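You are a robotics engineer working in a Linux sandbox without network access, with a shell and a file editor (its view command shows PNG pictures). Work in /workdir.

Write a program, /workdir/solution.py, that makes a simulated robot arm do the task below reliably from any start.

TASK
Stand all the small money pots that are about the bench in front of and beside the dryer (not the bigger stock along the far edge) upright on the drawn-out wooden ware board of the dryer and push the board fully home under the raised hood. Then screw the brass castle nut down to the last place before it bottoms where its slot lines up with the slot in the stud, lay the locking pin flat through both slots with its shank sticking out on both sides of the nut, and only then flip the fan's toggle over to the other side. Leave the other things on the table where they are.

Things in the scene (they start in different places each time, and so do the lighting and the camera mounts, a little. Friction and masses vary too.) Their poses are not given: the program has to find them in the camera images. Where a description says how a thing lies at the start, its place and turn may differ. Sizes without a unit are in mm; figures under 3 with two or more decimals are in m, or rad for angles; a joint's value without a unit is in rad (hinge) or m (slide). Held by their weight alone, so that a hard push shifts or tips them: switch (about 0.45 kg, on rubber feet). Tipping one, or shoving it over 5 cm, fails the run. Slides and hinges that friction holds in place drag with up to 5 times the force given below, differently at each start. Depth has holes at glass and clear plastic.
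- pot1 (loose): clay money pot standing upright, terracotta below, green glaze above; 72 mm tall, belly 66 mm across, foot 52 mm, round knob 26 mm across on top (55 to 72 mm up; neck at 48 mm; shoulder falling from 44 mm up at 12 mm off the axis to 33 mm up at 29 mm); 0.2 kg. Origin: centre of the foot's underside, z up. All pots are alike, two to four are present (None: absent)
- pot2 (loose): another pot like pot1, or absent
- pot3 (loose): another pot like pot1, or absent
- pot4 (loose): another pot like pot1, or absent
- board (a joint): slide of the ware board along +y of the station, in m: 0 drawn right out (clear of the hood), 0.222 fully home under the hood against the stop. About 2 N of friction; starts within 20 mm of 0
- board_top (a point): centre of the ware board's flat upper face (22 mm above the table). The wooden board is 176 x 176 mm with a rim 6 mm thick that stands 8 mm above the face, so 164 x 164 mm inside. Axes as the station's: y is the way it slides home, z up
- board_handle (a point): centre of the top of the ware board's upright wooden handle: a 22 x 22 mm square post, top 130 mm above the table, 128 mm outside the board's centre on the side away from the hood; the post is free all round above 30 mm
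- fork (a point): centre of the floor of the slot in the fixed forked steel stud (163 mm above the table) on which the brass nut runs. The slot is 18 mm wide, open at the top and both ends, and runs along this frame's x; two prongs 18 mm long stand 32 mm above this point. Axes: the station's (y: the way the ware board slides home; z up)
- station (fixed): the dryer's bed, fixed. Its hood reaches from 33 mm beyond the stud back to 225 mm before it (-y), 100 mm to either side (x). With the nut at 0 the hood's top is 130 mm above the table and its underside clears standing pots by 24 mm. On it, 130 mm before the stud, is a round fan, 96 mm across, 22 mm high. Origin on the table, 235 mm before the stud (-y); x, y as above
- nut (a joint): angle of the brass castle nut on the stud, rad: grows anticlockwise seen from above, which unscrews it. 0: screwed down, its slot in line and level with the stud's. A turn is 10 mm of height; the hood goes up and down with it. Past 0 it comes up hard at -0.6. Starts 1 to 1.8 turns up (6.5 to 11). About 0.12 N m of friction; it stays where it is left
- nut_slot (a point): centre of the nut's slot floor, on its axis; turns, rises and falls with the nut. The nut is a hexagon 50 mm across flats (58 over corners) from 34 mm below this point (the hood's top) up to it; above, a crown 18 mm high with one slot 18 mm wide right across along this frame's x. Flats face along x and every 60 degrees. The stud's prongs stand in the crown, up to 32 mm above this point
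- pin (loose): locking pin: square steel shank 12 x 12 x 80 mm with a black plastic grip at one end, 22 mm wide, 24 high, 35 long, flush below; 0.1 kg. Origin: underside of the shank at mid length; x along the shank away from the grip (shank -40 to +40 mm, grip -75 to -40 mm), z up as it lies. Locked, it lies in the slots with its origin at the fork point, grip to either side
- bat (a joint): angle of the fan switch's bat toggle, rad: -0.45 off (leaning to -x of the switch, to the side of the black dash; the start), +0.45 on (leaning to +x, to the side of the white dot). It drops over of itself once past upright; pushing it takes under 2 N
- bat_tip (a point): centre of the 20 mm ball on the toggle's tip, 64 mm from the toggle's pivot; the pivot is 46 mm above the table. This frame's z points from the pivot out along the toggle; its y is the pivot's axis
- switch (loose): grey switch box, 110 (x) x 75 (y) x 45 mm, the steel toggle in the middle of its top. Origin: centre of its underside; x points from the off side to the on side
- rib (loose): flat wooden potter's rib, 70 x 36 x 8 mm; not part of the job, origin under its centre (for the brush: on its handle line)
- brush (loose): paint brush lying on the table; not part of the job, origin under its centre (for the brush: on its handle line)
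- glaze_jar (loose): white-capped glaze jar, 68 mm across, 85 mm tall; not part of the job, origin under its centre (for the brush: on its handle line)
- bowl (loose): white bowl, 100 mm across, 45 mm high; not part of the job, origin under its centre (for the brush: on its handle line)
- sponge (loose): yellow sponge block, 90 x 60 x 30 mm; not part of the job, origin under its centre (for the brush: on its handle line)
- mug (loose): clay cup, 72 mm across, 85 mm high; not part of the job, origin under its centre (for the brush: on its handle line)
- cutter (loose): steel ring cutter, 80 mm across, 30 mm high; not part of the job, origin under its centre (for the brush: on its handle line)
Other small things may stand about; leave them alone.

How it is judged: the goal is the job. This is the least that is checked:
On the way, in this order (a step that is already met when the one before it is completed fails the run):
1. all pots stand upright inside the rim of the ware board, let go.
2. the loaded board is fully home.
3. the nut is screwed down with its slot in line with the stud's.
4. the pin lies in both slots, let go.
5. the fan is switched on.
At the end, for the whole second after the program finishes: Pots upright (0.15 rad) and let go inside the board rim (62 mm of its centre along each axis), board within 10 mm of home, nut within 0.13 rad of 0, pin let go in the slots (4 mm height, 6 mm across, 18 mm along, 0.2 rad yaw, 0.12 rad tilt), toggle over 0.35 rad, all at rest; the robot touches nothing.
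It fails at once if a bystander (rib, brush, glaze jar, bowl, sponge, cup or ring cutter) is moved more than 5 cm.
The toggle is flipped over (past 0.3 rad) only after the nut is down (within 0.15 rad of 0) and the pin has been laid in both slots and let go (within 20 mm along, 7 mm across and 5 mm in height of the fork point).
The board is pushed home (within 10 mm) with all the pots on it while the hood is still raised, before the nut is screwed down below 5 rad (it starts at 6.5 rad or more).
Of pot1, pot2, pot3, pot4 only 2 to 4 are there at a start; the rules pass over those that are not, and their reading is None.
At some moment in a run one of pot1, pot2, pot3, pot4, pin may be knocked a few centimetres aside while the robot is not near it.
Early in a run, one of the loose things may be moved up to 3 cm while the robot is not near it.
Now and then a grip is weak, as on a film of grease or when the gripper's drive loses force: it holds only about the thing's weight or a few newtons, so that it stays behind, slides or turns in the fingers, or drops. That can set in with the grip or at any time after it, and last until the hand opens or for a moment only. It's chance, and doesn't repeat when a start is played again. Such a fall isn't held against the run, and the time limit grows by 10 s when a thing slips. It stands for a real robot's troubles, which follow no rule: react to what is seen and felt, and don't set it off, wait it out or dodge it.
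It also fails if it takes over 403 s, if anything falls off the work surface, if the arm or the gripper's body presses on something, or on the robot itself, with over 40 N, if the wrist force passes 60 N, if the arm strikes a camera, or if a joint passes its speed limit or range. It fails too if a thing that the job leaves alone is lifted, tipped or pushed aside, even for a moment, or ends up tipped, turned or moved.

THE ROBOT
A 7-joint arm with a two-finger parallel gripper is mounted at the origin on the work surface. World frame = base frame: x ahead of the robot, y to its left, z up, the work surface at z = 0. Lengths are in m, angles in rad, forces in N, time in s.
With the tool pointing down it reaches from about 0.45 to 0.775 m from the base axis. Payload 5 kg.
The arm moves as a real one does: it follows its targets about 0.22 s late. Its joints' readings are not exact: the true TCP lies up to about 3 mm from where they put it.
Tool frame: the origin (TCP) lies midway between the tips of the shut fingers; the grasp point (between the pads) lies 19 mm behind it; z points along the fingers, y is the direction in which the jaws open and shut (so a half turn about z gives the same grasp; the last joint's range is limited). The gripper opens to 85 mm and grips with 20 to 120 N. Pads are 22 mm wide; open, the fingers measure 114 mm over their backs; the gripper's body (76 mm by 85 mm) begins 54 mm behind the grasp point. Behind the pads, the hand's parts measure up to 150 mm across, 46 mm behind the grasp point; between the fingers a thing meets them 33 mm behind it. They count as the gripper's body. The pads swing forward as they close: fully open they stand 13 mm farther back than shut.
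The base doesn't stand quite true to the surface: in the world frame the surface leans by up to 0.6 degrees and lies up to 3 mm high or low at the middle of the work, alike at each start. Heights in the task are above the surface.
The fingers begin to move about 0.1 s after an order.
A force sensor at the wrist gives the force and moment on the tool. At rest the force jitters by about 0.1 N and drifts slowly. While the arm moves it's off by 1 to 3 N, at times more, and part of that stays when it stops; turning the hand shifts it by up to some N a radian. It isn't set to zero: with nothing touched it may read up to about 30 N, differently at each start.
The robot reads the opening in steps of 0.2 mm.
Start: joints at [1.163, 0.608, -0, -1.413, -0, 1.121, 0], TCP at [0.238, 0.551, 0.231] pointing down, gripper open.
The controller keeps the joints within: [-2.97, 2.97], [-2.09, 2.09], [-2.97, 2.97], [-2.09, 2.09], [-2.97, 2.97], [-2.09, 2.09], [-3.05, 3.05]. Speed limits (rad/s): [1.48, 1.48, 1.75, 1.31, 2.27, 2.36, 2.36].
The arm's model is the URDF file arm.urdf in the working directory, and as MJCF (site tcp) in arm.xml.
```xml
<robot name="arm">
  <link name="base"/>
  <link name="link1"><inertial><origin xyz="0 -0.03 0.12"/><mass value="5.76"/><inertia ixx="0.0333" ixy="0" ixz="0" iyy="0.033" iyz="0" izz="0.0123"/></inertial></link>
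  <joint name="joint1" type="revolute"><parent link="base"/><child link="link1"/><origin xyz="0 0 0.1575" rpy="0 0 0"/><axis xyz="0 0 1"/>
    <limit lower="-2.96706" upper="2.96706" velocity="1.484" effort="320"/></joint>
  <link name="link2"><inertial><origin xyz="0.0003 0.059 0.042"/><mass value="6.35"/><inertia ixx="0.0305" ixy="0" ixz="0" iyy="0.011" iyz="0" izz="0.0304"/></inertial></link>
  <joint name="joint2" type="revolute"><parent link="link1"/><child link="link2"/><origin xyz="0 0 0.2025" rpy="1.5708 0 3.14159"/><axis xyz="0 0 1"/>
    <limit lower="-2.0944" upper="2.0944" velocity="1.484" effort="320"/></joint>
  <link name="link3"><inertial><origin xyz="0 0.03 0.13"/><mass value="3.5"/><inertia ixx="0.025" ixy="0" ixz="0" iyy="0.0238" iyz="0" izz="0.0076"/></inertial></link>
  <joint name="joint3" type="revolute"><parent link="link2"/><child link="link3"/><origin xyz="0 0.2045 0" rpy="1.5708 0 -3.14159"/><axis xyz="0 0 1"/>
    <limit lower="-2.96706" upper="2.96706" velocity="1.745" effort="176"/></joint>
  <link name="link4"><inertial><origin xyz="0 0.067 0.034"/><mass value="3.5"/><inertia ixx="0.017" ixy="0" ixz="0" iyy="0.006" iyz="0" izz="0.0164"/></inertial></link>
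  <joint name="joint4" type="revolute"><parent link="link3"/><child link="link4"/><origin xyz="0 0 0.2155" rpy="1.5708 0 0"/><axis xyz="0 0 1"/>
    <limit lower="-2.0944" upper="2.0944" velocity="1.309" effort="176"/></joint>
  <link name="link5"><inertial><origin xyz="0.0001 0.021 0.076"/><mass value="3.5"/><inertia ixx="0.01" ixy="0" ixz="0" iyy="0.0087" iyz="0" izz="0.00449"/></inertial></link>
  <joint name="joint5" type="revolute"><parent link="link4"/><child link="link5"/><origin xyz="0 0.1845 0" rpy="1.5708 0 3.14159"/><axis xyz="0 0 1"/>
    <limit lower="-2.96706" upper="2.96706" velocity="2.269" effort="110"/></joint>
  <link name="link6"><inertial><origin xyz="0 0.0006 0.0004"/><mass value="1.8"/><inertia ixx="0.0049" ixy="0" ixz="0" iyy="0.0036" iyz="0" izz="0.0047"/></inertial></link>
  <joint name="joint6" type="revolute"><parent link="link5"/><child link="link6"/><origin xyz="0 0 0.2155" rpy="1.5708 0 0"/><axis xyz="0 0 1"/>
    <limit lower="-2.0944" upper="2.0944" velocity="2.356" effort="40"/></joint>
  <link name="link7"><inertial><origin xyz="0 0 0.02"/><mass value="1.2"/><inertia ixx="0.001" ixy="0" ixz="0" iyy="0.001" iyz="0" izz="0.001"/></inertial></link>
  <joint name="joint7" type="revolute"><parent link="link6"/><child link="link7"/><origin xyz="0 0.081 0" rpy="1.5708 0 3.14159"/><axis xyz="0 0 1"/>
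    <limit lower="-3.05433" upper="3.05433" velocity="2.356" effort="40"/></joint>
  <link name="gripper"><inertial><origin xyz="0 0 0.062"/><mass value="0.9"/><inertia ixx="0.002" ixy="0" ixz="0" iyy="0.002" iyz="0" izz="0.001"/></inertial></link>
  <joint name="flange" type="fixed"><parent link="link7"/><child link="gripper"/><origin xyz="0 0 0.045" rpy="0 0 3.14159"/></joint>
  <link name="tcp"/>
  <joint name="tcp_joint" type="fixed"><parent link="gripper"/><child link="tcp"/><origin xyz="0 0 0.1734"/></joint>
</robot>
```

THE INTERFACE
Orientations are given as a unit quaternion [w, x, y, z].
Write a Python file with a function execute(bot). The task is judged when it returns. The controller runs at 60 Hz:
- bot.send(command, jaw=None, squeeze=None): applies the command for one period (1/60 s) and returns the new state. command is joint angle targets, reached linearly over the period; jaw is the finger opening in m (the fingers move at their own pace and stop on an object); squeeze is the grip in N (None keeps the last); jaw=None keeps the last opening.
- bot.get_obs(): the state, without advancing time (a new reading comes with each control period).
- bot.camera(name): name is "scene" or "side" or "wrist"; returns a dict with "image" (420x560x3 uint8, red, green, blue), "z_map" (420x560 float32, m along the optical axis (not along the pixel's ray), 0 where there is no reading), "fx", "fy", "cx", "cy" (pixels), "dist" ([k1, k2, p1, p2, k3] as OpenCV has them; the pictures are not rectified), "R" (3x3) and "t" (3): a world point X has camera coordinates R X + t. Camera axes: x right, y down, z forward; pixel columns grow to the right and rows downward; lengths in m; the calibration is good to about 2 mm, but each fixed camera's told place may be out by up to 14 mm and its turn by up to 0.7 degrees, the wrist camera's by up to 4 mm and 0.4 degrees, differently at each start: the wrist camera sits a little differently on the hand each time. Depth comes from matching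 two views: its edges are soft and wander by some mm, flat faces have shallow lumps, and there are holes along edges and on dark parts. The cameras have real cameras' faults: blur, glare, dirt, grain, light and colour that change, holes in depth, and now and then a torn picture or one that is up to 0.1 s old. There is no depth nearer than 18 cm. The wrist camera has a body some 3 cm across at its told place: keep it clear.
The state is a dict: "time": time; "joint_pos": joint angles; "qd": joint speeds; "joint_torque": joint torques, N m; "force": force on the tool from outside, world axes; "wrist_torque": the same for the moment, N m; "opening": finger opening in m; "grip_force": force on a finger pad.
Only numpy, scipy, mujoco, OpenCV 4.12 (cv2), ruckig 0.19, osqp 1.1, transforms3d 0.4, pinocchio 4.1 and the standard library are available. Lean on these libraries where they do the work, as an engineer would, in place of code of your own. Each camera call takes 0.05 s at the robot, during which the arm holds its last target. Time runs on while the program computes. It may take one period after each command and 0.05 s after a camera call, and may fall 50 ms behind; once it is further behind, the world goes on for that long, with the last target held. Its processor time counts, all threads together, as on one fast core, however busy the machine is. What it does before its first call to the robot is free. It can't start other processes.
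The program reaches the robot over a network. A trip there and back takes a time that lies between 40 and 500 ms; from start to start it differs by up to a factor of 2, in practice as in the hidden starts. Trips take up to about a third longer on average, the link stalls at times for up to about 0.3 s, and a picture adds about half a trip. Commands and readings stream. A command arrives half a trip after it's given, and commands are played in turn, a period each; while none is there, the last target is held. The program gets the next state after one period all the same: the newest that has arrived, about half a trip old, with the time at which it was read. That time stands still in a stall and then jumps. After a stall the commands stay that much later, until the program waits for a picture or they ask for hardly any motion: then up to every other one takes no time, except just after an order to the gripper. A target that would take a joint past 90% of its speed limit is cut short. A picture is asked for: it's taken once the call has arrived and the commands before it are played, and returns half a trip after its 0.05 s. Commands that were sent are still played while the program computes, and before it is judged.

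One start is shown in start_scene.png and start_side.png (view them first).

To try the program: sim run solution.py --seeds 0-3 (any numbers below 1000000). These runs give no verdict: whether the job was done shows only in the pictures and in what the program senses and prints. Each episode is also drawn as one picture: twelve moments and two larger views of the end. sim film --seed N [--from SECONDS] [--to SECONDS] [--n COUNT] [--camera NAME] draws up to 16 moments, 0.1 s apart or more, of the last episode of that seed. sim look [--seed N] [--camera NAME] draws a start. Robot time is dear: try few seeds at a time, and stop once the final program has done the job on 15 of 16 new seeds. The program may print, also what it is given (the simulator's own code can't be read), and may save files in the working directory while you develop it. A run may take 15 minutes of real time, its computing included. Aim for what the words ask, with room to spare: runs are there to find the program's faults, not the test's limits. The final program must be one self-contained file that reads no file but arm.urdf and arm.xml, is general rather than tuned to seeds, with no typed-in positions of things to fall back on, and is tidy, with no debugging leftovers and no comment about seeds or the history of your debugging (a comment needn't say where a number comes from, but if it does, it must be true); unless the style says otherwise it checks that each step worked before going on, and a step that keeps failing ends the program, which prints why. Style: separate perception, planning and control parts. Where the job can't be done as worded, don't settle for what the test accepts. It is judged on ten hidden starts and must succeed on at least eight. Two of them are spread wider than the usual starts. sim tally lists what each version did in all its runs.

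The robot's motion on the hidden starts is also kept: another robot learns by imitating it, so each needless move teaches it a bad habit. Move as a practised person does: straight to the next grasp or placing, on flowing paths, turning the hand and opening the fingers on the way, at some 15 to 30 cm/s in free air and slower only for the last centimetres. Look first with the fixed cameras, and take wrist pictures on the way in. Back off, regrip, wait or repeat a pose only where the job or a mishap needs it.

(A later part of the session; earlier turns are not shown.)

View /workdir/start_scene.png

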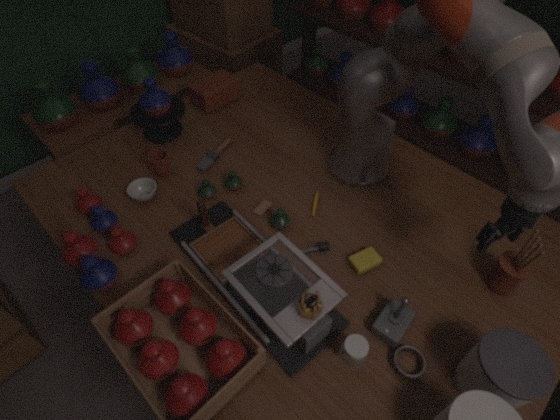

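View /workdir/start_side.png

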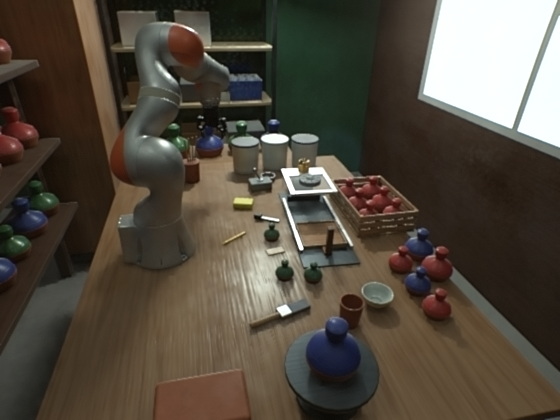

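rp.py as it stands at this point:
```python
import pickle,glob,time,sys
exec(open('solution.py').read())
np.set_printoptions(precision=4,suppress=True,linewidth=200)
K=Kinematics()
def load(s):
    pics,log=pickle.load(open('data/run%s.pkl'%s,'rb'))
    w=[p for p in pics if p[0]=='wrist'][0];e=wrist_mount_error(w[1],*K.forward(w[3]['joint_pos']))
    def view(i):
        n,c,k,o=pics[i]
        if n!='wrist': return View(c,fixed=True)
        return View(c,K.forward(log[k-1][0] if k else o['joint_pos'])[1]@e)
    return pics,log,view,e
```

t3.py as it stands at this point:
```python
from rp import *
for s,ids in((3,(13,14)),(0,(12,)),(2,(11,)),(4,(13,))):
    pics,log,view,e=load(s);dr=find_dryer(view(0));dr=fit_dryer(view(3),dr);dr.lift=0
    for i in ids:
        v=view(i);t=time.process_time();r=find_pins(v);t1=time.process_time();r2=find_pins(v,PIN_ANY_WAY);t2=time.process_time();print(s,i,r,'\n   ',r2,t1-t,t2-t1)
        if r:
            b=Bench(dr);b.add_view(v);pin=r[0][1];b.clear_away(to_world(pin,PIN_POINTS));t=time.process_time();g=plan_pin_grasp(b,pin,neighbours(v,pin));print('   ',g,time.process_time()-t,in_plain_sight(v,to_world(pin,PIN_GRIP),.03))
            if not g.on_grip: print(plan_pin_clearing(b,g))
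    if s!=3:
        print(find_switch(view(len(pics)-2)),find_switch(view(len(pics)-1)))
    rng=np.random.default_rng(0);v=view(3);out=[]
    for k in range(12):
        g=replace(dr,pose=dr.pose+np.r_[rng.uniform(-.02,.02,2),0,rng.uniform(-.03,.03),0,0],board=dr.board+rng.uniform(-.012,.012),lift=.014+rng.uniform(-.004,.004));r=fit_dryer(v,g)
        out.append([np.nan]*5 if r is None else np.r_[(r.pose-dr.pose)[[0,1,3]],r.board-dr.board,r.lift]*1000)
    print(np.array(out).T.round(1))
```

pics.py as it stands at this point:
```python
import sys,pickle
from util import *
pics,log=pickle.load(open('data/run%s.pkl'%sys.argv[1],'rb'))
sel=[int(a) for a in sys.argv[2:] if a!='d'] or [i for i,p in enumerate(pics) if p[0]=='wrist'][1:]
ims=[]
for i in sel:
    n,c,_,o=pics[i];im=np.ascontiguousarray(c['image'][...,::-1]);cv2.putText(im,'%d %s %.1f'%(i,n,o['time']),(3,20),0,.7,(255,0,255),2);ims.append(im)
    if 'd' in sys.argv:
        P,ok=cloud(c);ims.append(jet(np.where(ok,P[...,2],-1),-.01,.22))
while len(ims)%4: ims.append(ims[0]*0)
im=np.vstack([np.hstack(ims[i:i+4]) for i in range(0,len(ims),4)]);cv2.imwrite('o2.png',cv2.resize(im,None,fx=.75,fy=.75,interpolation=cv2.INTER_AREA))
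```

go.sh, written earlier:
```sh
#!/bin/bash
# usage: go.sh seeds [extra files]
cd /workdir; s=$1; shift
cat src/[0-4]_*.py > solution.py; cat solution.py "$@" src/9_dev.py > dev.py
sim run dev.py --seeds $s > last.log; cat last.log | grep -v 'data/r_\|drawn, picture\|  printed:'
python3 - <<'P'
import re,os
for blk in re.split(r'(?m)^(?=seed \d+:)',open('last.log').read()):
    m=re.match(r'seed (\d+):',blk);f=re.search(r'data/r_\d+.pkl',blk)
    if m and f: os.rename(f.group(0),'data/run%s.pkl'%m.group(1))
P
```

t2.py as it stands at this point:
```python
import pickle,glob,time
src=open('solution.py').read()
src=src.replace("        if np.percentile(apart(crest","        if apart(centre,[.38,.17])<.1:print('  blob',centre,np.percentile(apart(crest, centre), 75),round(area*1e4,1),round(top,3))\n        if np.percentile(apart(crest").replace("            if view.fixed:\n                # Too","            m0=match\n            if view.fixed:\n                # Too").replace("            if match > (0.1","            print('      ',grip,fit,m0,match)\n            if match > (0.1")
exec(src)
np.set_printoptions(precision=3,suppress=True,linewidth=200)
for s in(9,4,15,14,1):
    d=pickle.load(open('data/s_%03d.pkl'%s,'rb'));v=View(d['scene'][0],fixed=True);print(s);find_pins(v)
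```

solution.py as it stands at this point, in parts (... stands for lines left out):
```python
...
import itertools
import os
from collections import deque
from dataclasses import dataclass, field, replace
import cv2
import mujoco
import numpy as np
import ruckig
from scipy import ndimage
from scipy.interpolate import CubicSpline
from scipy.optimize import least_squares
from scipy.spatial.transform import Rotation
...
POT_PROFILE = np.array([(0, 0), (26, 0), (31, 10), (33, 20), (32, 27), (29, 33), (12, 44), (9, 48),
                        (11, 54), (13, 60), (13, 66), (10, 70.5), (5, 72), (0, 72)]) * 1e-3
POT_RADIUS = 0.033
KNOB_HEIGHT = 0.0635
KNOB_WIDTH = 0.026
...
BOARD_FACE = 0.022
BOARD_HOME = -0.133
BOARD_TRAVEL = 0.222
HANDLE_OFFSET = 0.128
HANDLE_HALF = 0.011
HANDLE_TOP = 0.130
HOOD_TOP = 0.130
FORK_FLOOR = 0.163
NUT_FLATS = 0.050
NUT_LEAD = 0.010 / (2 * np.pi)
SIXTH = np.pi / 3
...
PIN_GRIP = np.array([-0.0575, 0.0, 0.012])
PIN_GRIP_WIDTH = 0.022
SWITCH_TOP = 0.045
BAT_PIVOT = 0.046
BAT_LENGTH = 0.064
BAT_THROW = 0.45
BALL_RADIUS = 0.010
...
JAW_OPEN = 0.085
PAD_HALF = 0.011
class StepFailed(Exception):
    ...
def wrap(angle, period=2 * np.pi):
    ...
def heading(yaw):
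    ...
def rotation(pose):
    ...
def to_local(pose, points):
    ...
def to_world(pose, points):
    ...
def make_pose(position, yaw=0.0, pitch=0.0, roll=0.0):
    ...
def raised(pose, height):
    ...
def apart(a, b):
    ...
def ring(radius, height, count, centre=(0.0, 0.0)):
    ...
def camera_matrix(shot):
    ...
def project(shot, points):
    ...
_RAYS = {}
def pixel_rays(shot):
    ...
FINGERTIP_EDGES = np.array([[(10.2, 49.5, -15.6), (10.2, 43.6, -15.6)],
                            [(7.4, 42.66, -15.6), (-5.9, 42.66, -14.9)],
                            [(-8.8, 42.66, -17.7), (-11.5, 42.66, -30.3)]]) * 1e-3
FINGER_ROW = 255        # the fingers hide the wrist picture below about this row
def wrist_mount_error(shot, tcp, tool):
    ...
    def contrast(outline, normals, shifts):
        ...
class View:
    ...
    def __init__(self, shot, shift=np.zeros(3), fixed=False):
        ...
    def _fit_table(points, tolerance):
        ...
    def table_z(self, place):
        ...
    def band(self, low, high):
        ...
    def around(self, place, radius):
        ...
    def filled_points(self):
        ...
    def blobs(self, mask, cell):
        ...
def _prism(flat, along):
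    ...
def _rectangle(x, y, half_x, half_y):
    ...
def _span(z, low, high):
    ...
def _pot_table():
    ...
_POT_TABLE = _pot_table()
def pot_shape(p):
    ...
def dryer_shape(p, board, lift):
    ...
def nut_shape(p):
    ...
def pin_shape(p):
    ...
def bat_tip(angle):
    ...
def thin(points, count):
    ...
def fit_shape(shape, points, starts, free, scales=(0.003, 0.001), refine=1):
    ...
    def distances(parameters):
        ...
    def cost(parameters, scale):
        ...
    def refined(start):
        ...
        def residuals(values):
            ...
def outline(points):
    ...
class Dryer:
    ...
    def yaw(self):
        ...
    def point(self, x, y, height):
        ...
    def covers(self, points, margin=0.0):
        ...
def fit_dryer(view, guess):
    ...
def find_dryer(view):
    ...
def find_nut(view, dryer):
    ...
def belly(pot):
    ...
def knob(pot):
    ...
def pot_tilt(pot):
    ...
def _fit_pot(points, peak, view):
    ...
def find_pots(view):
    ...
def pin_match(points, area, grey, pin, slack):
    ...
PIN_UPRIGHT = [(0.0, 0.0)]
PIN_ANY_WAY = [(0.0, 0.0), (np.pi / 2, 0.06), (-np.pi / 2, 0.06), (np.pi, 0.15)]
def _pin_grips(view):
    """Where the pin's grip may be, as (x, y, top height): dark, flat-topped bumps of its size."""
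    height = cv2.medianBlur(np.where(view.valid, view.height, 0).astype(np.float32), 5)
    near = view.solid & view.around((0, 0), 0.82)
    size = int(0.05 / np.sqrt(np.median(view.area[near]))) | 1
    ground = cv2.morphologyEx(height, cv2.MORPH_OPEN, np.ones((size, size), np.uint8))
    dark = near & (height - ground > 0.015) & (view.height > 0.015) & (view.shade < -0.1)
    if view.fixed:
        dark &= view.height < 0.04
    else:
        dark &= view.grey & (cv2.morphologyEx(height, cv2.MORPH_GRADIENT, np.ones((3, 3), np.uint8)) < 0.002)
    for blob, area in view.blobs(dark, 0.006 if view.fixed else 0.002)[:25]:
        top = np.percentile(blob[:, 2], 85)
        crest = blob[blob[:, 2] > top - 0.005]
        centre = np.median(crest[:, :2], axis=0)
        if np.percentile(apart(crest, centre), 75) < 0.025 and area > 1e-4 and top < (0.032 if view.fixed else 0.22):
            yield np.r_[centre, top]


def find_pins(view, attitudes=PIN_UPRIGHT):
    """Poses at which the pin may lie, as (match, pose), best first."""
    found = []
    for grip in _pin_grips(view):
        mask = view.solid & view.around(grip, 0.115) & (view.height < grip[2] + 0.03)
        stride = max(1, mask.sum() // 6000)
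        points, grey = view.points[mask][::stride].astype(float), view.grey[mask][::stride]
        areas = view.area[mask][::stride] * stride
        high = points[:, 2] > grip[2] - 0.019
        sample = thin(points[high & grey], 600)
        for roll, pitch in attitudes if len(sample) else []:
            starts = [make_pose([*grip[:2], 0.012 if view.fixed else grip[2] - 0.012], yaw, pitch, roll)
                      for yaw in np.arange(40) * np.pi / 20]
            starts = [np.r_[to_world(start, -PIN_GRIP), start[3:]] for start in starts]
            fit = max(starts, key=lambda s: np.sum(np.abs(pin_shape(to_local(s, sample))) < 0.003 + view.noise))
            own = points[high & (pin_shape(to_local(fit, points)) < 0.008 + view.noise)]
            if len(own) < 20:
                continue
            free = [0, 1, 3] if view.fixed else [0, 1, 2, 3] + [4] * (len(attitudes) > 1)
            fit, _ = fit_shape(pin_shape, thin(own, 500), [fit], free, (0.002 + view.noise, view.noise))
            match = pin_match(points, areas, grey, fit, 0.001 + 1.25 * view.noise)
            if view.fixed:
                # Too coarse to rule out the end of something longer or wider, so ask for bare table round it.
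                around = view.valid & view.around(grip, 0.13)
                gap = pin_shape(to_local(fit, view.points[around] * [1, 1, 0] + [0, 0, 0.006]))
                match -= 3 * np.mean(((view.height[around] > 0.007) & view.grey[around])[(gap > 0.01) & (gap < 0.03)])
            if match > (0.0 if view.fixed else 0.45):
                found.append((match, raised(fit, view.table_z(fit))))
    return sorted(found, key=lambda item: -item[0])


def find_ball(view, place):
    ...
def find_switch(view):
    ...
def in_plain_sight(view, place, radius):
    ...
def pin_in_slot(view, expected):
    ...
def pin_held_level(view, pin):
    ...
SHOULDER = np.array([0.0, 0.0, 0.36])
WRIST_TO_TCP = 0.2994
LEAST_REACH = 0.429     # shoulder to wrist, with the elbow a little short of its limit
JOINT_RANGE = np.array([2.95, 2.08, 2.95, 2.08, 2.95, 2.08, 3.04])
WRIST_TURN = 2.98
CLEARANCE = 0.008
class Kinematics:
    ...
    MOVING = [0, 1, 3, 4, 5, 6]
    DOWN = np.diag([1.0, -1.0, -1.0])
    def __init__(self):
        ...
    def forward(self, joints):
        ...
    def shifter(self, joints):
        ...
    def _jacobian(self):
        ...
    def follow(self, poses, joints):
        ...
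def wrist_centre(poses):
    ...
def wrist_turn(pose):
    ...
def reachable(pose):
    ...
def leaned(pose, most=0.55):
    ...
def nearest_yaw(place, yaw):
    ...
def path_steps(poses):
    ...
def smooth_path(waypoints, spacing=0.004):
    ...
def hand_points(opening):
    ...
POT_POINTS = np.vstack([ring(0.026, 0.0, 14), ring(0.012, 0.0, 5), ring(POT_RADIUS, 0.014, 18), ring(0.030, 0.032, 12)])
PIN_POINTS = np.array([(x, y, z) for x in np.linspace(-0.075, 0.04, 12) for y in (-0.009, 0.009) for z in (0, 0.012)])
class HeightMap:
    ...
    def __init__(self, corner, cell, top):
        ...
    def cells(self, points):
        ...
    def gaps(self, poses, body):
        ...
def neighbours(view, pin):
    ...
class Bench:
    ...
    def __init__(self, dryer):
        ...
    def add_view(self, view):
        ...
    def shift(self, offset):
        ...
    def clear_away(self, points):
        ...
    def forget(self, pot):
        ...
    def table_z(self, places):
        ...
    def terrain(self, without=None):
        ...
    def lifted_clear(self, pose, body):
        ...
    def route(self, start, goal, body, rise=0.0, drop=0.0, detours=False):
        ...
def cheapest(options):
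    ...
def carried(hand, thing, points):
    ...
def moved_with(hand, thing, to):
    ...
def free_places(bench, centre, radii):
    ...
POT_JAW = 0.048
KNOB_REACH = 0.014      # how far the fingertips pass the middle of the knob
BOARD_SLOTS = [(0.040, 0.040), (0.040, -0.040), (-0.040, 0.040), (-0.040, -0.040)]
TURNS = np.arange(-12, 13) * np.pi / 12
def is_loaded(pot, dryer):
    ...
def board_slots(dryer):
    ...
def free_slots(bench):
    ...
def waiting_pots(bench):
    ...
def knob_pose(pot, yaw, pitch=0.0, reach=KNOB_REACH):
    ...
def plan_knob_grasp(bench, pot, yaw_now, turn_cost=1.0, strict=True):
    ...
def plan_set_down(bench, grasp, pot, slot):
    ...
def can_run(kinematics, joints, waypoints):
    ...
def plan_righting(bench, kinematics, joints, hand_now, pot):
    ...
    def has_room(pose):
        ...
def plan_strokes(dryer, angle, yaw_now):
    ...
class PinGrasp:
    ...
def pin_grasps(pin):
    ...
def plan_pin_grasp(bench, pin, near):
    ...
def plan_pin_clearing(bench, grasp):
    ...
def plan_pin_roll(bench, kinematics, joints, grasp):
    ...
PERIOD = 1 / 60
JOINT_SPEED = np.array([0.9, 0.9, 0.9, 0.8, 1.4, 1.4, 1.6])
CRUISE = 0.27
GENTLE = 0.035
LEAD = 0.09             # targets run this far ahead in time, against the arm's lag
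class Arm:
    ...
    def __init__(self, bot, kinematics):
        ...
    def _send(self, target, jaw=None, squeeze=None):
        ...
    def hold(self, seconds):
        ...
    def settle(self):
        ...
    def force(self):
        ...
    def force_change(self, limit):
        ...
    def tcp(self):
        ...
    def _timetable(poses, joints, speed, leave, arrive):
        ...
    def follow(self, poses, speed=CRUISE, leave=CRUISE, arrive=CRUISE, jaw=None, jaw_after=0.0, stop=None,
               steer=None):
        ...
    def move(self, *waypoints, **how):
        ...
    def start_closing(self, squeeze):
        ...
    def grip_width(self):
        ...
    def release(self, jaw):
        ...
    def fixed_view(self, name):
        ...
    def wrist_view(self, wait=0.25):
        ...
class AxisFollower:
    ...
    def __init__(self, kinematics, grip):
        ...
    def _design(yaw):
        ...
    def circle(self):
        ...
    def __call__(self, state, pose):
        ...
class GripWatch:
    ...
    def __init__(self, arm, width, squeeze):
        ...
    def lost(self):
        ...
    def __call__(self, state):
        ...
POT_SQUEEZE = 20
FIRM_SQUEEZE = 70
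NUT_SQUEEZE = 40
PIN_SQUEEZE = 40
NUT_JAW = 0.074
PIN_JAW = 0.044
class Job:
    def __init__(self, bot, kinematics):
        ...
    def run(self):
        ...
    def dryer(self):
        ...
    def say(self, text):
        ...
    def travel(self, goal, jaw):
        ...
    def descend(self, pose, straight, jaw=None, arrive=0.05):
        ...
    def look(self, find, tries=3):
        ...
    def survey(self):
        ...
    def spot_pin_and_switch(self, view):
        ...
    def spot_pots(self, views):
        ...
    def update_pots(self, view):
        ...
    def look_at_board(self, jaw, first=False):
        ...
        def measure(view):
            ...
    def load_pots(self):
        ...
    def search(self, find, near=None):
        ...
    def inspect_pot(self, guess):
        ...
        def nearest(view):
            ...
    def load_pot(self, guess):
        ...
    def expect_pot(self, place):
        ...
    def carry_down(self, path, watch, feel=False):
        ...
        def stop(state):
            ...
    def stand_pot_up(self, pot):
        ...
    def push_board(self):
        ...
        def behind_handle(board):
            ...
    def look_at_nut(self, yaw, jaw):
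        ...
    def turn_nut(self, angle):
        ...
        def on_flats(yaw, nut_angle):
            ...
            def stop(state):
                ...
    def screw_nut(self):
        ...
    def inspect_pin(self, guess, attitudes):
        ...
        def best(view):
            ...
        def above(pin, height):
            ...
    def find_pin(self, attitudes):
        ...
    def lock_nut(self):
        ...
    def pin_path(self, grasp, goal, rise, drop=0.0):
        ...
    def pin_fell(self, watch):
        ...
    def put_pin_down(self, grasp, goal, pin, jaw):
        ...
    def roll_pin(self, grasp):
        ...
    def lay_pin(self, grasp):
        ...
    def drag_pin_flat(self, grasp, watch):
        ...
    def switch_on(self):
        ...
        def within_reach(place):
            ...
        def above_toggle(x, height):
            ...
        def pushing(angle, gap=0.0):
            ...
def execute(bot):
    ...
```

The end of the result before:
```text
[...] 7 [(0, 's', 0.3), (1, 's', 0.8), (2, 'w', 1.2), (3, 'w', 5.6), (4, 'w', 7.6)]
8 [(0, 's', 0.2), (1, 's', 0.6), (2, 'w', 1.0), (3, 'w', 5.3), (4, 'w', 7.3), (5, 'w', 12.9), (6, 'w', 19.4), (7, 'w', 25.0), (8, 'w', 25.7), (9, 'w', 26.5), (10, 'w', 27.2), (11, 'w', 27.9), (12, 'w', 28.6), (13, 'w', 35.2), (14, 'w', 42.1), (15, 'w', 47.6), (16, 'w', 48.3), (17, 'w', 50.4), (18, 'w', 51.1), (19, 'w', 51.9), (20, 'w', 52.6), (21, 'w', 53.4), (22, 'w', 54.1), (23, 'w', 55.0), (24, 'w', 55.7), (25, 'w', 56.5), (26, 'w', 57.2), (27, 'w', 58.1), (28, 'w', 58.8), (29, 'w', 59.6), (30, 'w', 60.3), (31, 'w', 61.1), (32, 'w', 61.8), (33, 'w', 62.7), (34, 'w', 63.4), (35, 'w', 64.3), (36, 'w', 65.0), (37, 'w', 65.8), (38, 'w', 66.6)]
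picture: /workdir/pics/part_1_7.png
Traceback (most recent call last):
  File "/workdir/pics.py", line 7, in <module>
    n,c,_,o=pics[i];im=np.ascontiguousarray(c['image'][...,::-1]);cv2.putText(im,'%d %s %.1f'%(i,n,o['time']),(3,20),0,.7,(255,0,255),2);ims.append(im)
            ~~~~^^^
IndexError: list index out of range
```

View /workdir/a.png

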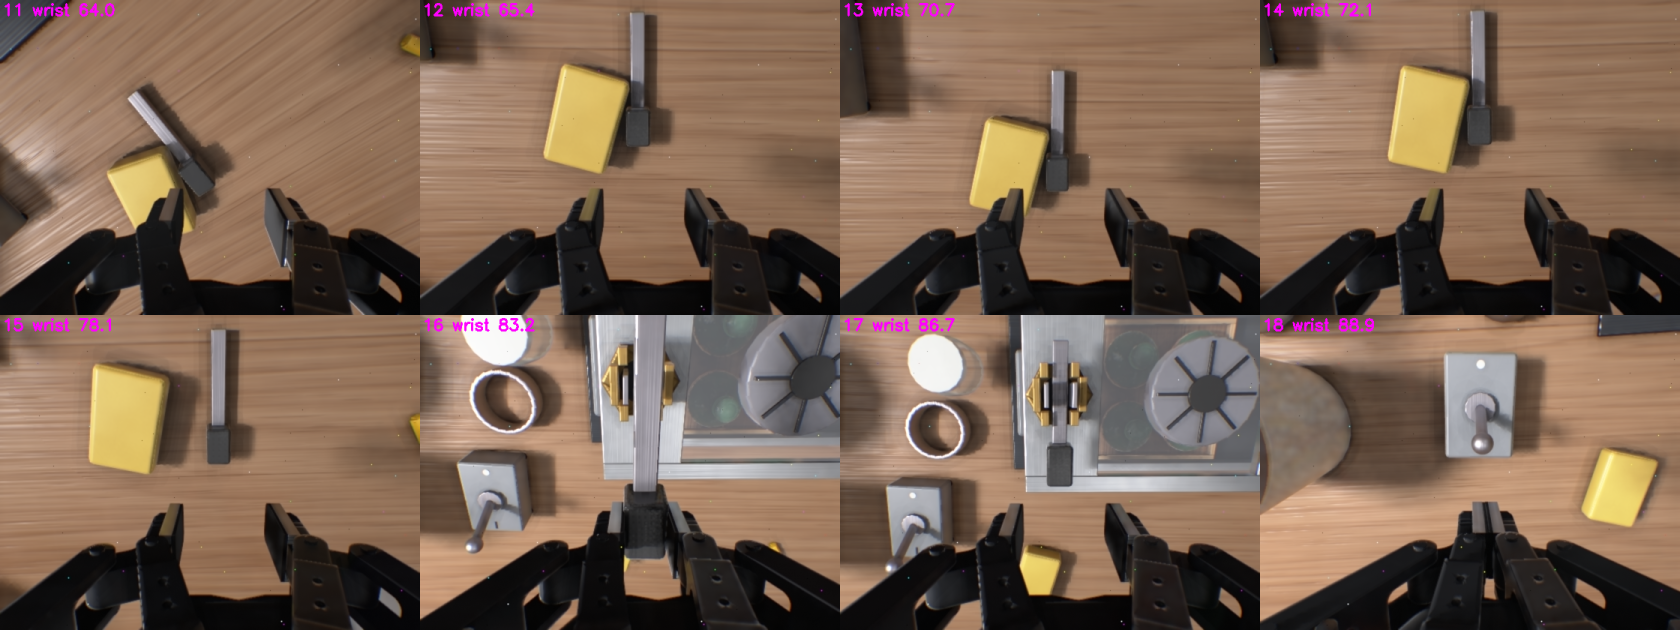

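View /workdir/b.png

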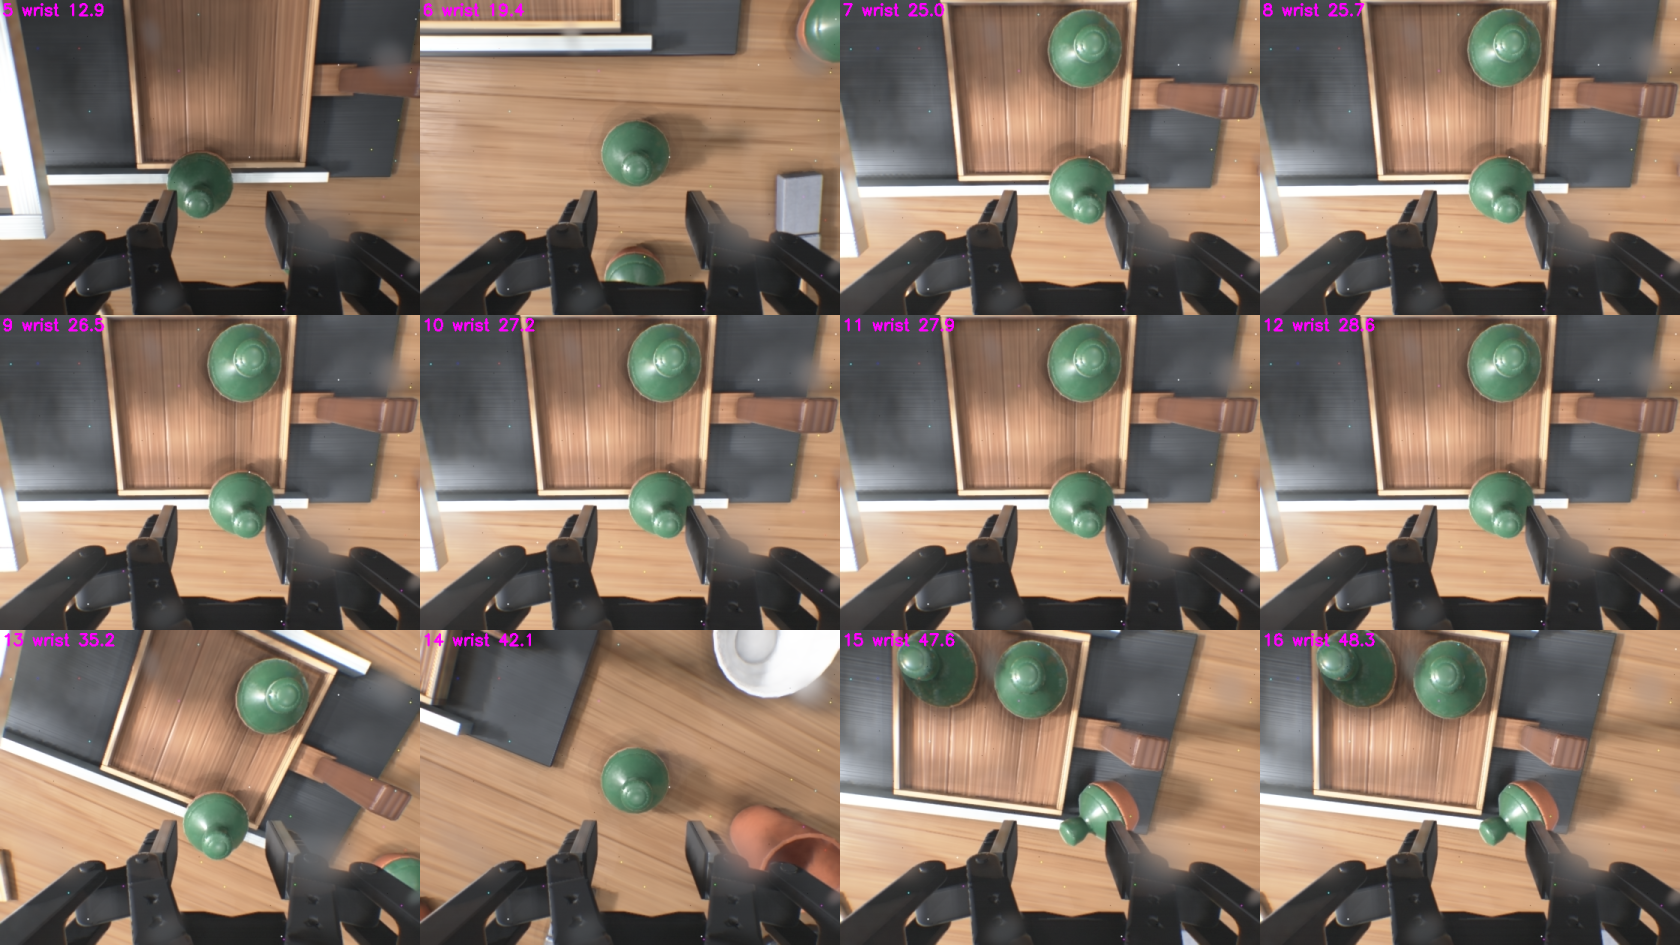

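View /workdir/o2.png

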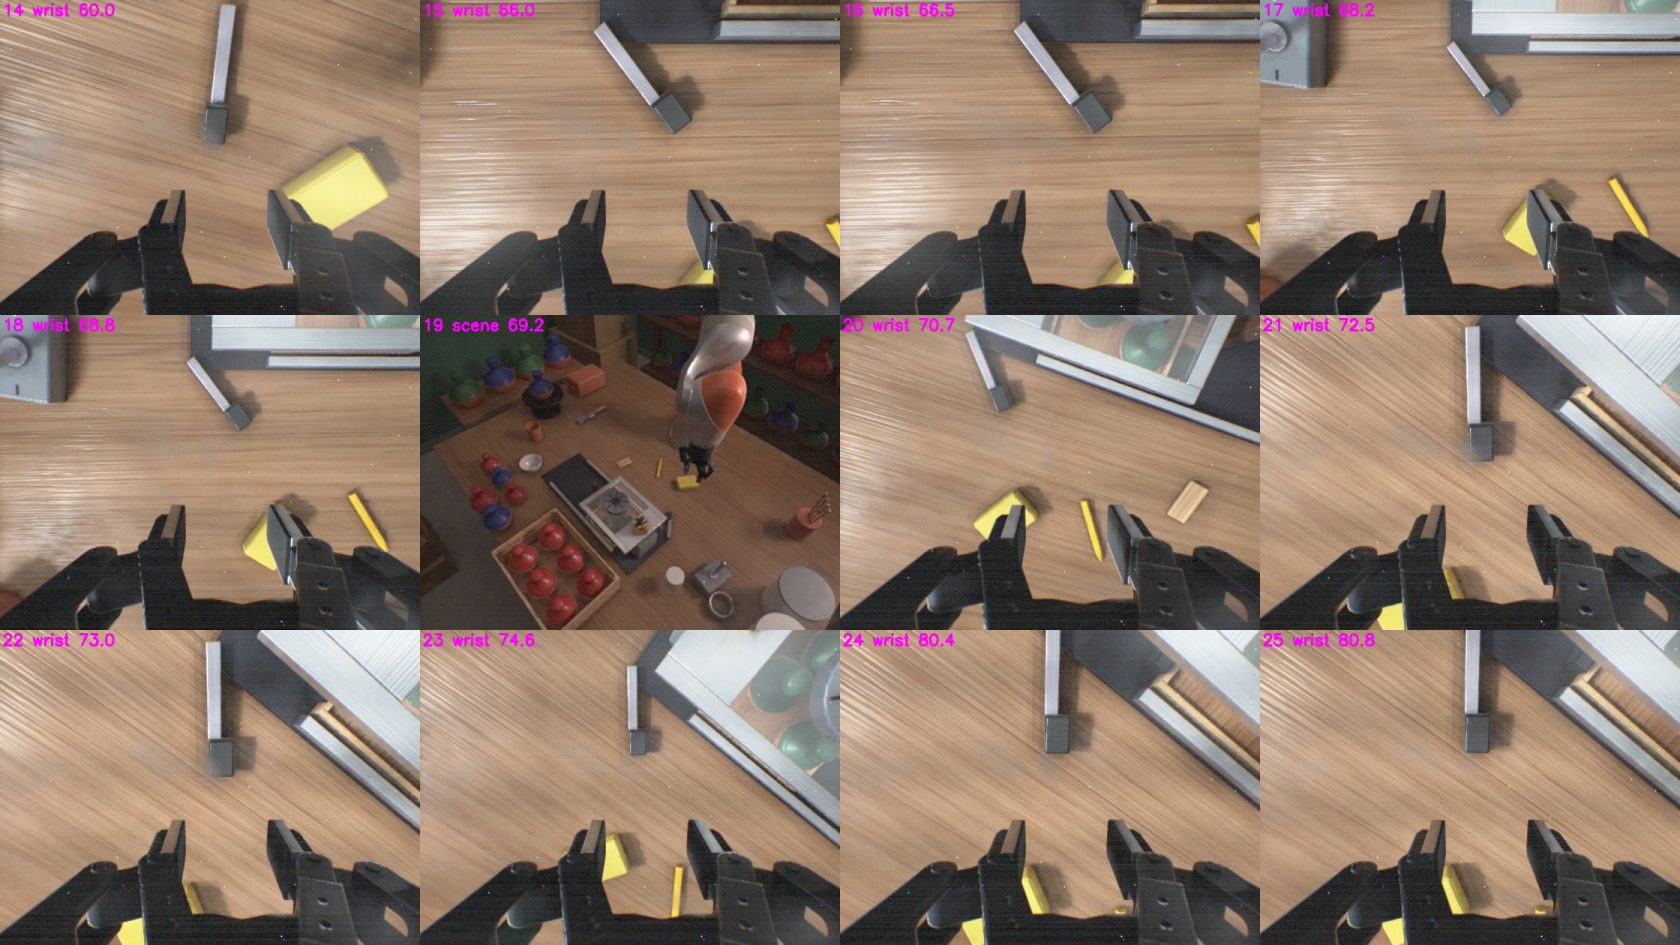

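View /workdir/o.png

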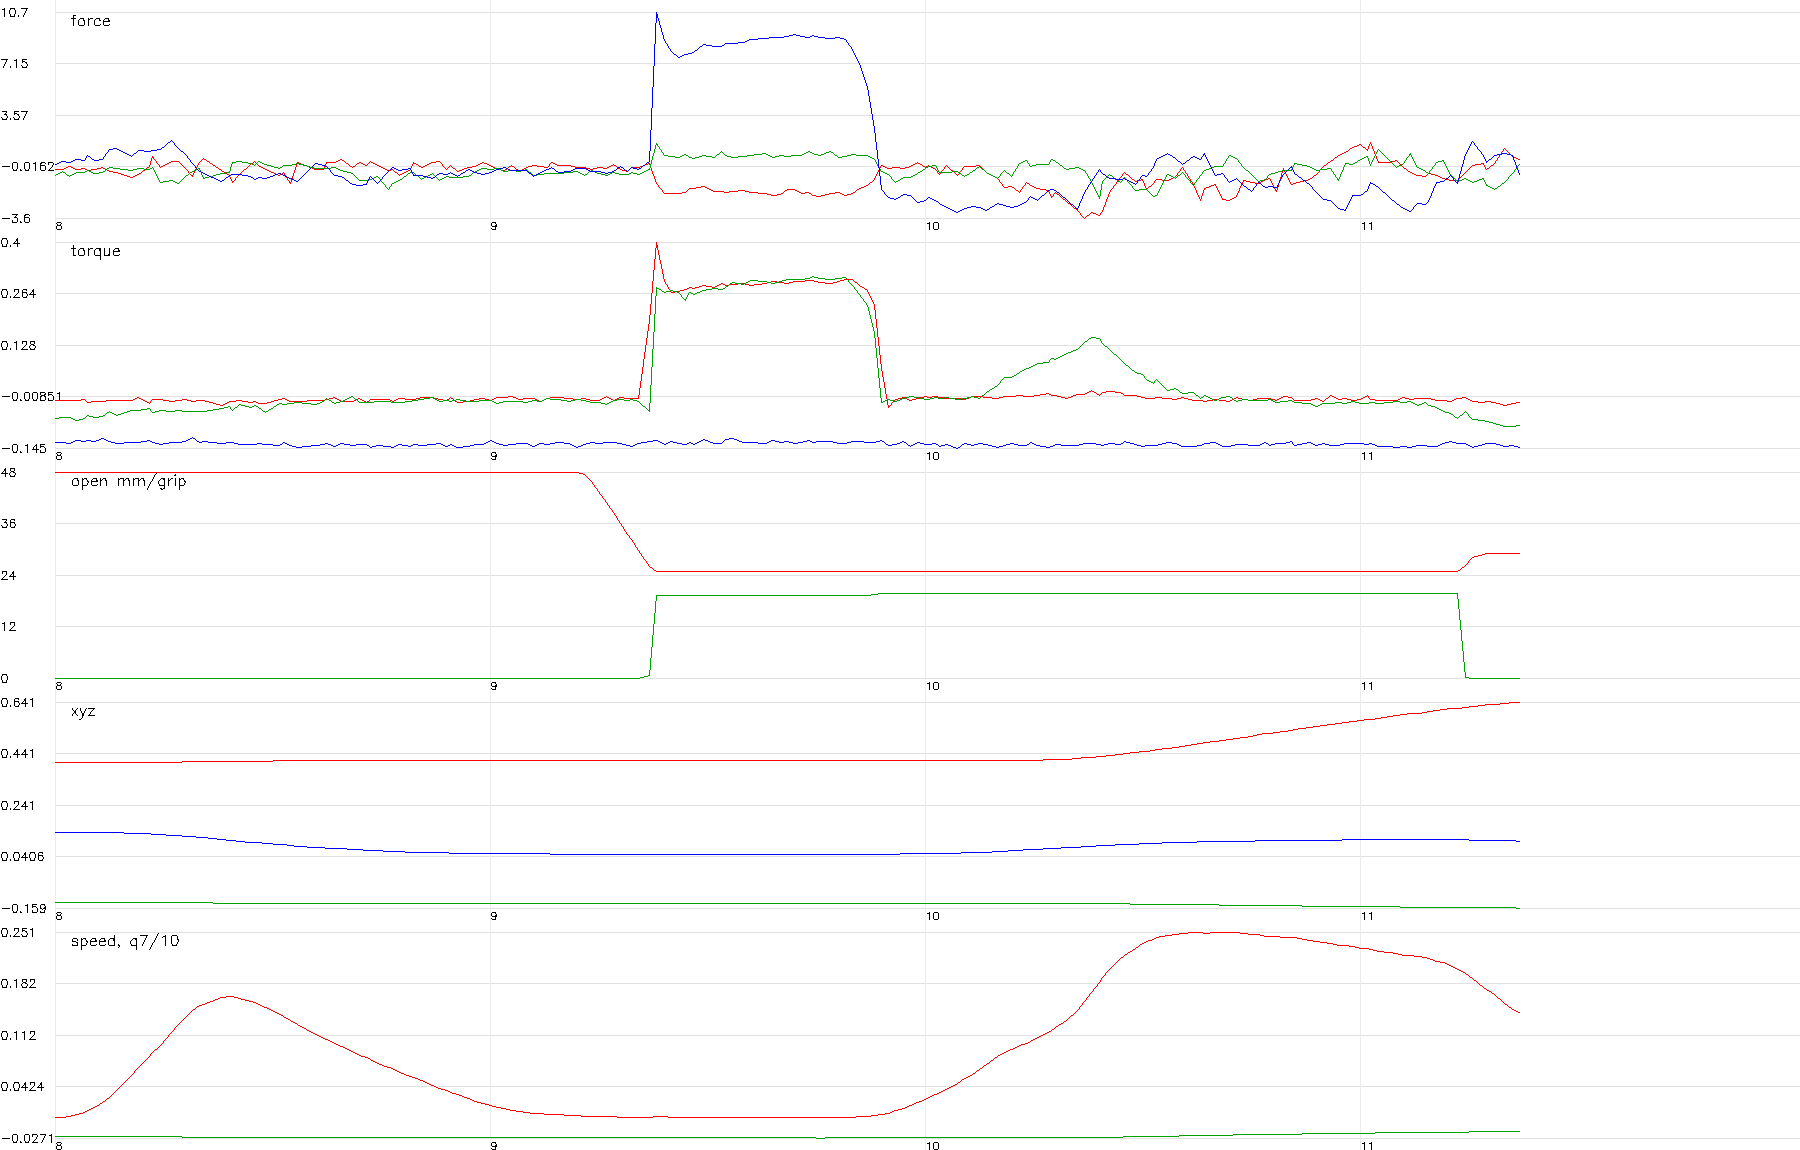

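```bash
cd /workdir; cat > t3.py <<'E'
from rp import *
src=open('solution.py').read()
src=src.replace("        if np.percentile(apart(crest","        print('  blob',centre,np.percentile(apart(crest, centre), 75),round(area*1e4,1),round(top,3))\n        if np.percentile(apart(crest").replace("            if match > (0.0","            print('      ',fit,match,_)\n            if match > (0.0")
exec(src)
pics,log,view,e=load(6)
for i in(14,15,21,23,24,26,27): print(i);find_pins(view(i),PIN_ANY_WAY)
v=view(21);m=v.around([.44,.231],.012)&v.solid;print(np.percentile(v.shade[m],[10,50,90]),v.grey[m].mean(),np.percentile(v.greenness[m],[10,50,90]),np.percentile(v.height[m],[10,50,90]))
pics,log,view,e=load(5)
for i in(8,9,10): print(i,find_pots(view(i)))
E
python3 t3.py; python3 pics.py 5 d 5 8 9 10; cat > inj_press.py <<'E'


_cd=Job.carry_down
def _press(self,path,watch,feel=False):
    _cd(self,path,watch); a=self.arm; a.settle(); f0=a.force(); F=[]
    def rec(s): F.append((a.tcp()[2],a.pose[2],(s['force']-f0)[2],s['grip_force'])); return F[-1][2]>48
    a.move(raised(a.pose,-0.009),speed=0.005,stop=rec)
    print('press',watch.slipped,(np.array(F)[::12]*[1000,1000,1,1]).round(1).tolist()); raise StepFailed('test')
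Job.carry_down=_press
E
./go.sh 20-23 inj_press.py
```

View /workdir/o2.png

```text
14
  blob [0.29   0.3029] 0.013118124158840595 5.9 0.025
       [ 0.3441  0.3141  0.0001  0.2232 -0.0017  0.    ] 0.9954489108649262 1.0
       [0.3451 0.3215 0.0076 0.1593 0.088  1.5708] 0.8543704251116973 0.8846153846153846
       [ 0.348   0.3079  0.0076  0.3071  0.0873 -1.5708] 0.870549746824669 0.893491124260355
       [0.3476 0.3138 0.0154 0.2141 0.1466 3.1416] 0.6389510120056109 0.8136094674556213
15
  blob [0.5078 0.131 ] 0.027780427442467226 7.7 0.031
  blob [0.44   0.2298] 0.013015561937892148 6.4 0.023
       [ 0.4967  0.249  -0.0031  0.3277  0.0303  0.    ] 0.16781745046046126 0.6923076923076923
       [0.4936 0.2619 0.0053 0.3102 0.1091 1.5708] -0.07755217311836639 0.6442953020134228
       [ 0.5012  0.2466  0.005   0.4747  0.1072 -1.5708] -0.07215068105846086 0.6712962962962963
       [0.4982 0.2501 0.0129 0.3024 0.1631 3.1416] -0.0968628574201723 0.6421800947867299
21
  blob [0.4397 0.23  ] 0.013473794597095912 6.6 0.023
       [ 0.4925  0.2558 -0.0033  0.4605  0.0308  0.    ] 0.21460552254800006 0.7542857142857143
       [ 0.4824  0.2694  0.0132  0.4821 -0.0289  1.5708] 0.3370976795020611 0.8465116279069768
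       [ 0.4975  0.2482  0.0042  0.4954  0.1224 -1.5708] -0.010660165080079264 0.7441860465116279
       [0.4869 0.265  0.0202 0.6053 0.0369 3.1416] 0.21657619216137605 0.7644341801385681
  blob [0.5075 0.1125] 0.026682063270206138 4.8 0.031
23
  blob [0.5143 0.0469] 0.016704347620893706 5.6 0.131
       [ 0.4971 -0.0038  0.1072  4.4216 -0.0127  0.    ] -0.4120160279211739 0.826
       [ 0.5059  0.102   0.1255  1.5613 -0.0916  1.5708] 0.6938992760965715 0.892
       [ 0.5112  0.102   0.1259  1.8315 -0.1016 -1.5708] -0.09101554807704601 0.854
       [ 0.5138  0.0978  0.1395  1.6022 -0.1541  3.1416] 0.00802526140914244 0.738
  blob [0.4386 0.229 ] 0.012341591852451234 5.3 0.023
       [ 0.4886  0.2658  0.0057  0.6211 -0.1164  0.    ] -0.08533400813683009 0.6541554959785523
       [ 0.4793  0.2739  0.0132  0.6301 -0.0319  1.5708] 0.9165918279851373 0.8567839195979899
       [ 0.4881  0.2634  0.0132  0.7327 -0.0319 -1.5708] 0.7191029906754707 0.8207070707070707
       [0.4847 0.2676 0.0194 0.6878 0.0459 3.1416] 0.7174248037579353 0.7794871794871795
  blob [ 0.5028 -0.0811] 0.008255596446194138 1.5 0.03
       [ 0.4679 -0.1213  0.0059  4.1006 -0.0031  0.    ] -0.6902434 0.9261538461538461
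       [ 0.5272 -0.0208  0.0187  0.9046 -0.0003  1.5708] -0.063042544 0.9017857142857143
       [ 0.5459 -0.0356  0.0186  0.9061  0.001  -1.5708] -0.040201344 0.9099099099099099
       [ 0.5053 -0.024   0.0298  1.5708 -0.0014  3.1416] 0.48183432 0.97
24
  blob [0.4375 0.2317] 0.013331074718514134 6.6 0.023
       [ 0.4954  0.2227 -0.0032  6.0944  0.0304  0.    ] 0.06079128593562607 0.6923076923076923
       [0.4928 0.2531 0.005  0.1224 0.1146 1.5708] -0.05652853897184768 0.6702127659574468
       [ 0.4985  0.2306  0.0045  0.151   0.1154 -1.5708] -0.07641989118583832 0.6675675675675675
       [0.4953 0.2506 0.0123 0.2759 0.175  3.1416] -0.14363655942454845 0.6351351351351351
  blob [0.5056 0.0859] 0.025070183710909685 6.4 0.031
26
  blob [0.4372 0.231 ] 0.01237776211000756 5.9 0.023
       [ 0.4906  0.2574 -0.0032  0.4511  0.029   0.    ] 0.2195803183306399 0.6936416184971098
       [ 0.4825  0.2701  0.0132  0.4645 -0.0309  1.5708] 0.38943637000155673 0.7981220657276995
       [ 0.49    0.2571  0.0132  0.5835 -0.0296 -1.5708] -0.2057473255610924 0.7107231920199502
       [0.4847 0.2674 0.0199 0.6505 0.0392 3.1416] 0.7829773069796134 0.7634146341463415
  blob [0.5184 0.0476] 0.020441247660637894 2.8 0.131
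       [ 0.5115  0.1098  0.1088  1.639  -0.0423  0.    ] -0.8351393667533772 0.834
       [ 0.5061  0.1031  0.1255  1.5567 -0.0959  1.5708] 0.35730693000727226 0.86
       [ 0.52    0.1065  0.1256  1.6892 -0.099  -1.5708] 0.2795665231173296 0.822
       [ 0.5128  0.101   0.1305  1.6118 -0.0043  3.1416] 0.5465507220325141 0.94
  blob [ 0.5016 -0.0765] 0.010302163702243902 1.6 0.031
       [ 0.504  -0.0118  0.0121  1.5261 -0.1039  0.    ] -0.29866195157356906 0.8140495867768595
       [ 0.4985 -0.0159  0.0244  1.5571 -0.0883  1.5708] 0.47605581799229296 0.8727272727272727
       [ 0.5103 -0.016   0.0244  1.5488 -0.0902 -1.5708] 0.18534478960967082 0.8656036446469249
       [ 0.5046 -0.0165  0.0296  1.5508  0.0036  3.1416] 0.5831060592326514 0.9406392694063926
27
  blob [0.4335 0.2353] 0.013241876746592727 6.7 0.023
       [ 0.4925  0.252  -0.0033  0.2925  0.0297  0.    ] 0.17133847013811274 0.7633136094674556
       [0.4913 0.2569 0.0049 0.1198 0.109  1.5708] -0.04028201581551163 0.6657681940700808
       [ 0.4948  0.2423  0.0046  0.3122  0.1103 -1.5708] -0.07655238567180919 0.7106017191977078
       [0.4923 0.2534 0.0124 0.2763 0.162  3.1416] -0.15913610553752733 0.6386554621848739
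  blob [0.5056 0.0792] 0.027334695218430807 6.4 0.031
[-0.7414 -0.6898 -0.4456] 1.0 [0.1745 0.2102 0.2358] [0.0216 0.0226 0.0234]
8 [array([ 0.6515, -0.2472,  0.0196,  0.    ,  0.    ,  0.    ]), array([ 0.5715, -0.245 ,  0.0201,  0.    ,  0.    ,  0.    ]), array([ 0.5749, -0.1502,  0.0582,  6.2929,  1.8917,  0.    ])]
9 [array([ 0.6525, -0.2486,  0.0203,  1.6149,  0.0133,  0.    ]), array([ 0.5722, -0.2461,  0.0208,  1.0655,  0.0092,  0.    ]), array([ 0.5758, -0.151 ,  0.0591,  0.0014,  1.9056,  0.    ])]
10 [array([ 0.6522, -0.2482,  0.0204,  0.5765,  0.0094,  0.    ]), array([ 0.5724, -0.2461,  0.0206,  1.7113,  0.0118,  0.    ]), array([ 0.576 , -0.1511,  0.0589,  0.0114,  1.9013,  0.    ])]
seed 20: ran (14.92 s, 0.68 s of it while the program computed)
  peaks (forces smoothed over 0.04 s; joint_speed as a share of its limit): {'wrist_N': 52.03, 'joint_speed': 0.52}
       0.0 s  found the dryer and 3 pots
    press False [[74.0, 73.5, 0.2, 20.3], [73.5, 73.3, 0.2, 20.3], [73.4, 72.5, 0.1, 20.3], [73.1, 71.5, 2.2, 20.5], [72.8, 70.5, 18.0, 21.7], [72.5, 69.5, 38.5, 23.3]]
    Stopped: test.
seed 21: ran (13.72 s, 0.71 s of it while the program computed)
  peaks (forces smoothed over 0.04 s; joint_speed as a share of its limit): {'wrist_N': 50.46, 'joint_speed': 0.61}
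       0.0 s  found the dryer and 3 pots
    press False [[72.3, 71.9, 0.2, 21.2], [71.9, 71.7, 0.4, 21.2], [71.7, 70.9, 1.3, 21.3], [71.5, 69.9, 13.7, 22.3], [71.2, 68.9, 32.6, 23.8], [70.8, 67.9, 48.1, 25.0]]
    Stopped: test.
seed 22: ran (14.25 s, 0.7 s of it while the program computed)
  peaks (forces smoothed over 0.04 s; joint_speed as a share of its limit): {'wrist_N': 58.92, 'joint_speed': 0.61}
       0.0 s  found the dryer and 4 pots
    press False [[73.1, 72.5, -0.1, 19.8], [72.5, 72.3, -0.2, 19.8], [72.3, 71.4, -0.0, 19.8], [71.8, 70.4, 0.2, 19.8], [71.1, 69.4, 11.2, 20.6], [70.8, 68.4, 30.8, 22.2]]
    Stopped: test.
seed 23: ran (13.9 s, 0.8 s of it while the program computed)
  peaks (forces smoothed over 0.04 s; joint_speed as a share of its limit): {'wrist_N': 50.67, 'joint_speed': 0.6}
       0.0 s  found the dryer and 4 pots
    press False [[73.2, 72.6, 0.2, 19.8], [72.6, 72.4, 0.4, 19.8], [72.4, 71.6, 0.7, 19.8], [71.9, 70.6, 7.5, 20.3], [71.6, 69.6, 26.4, 21.7], [71.3, 68.6, 46.1, 23.1]]
    Stopped: test.
4 run
```

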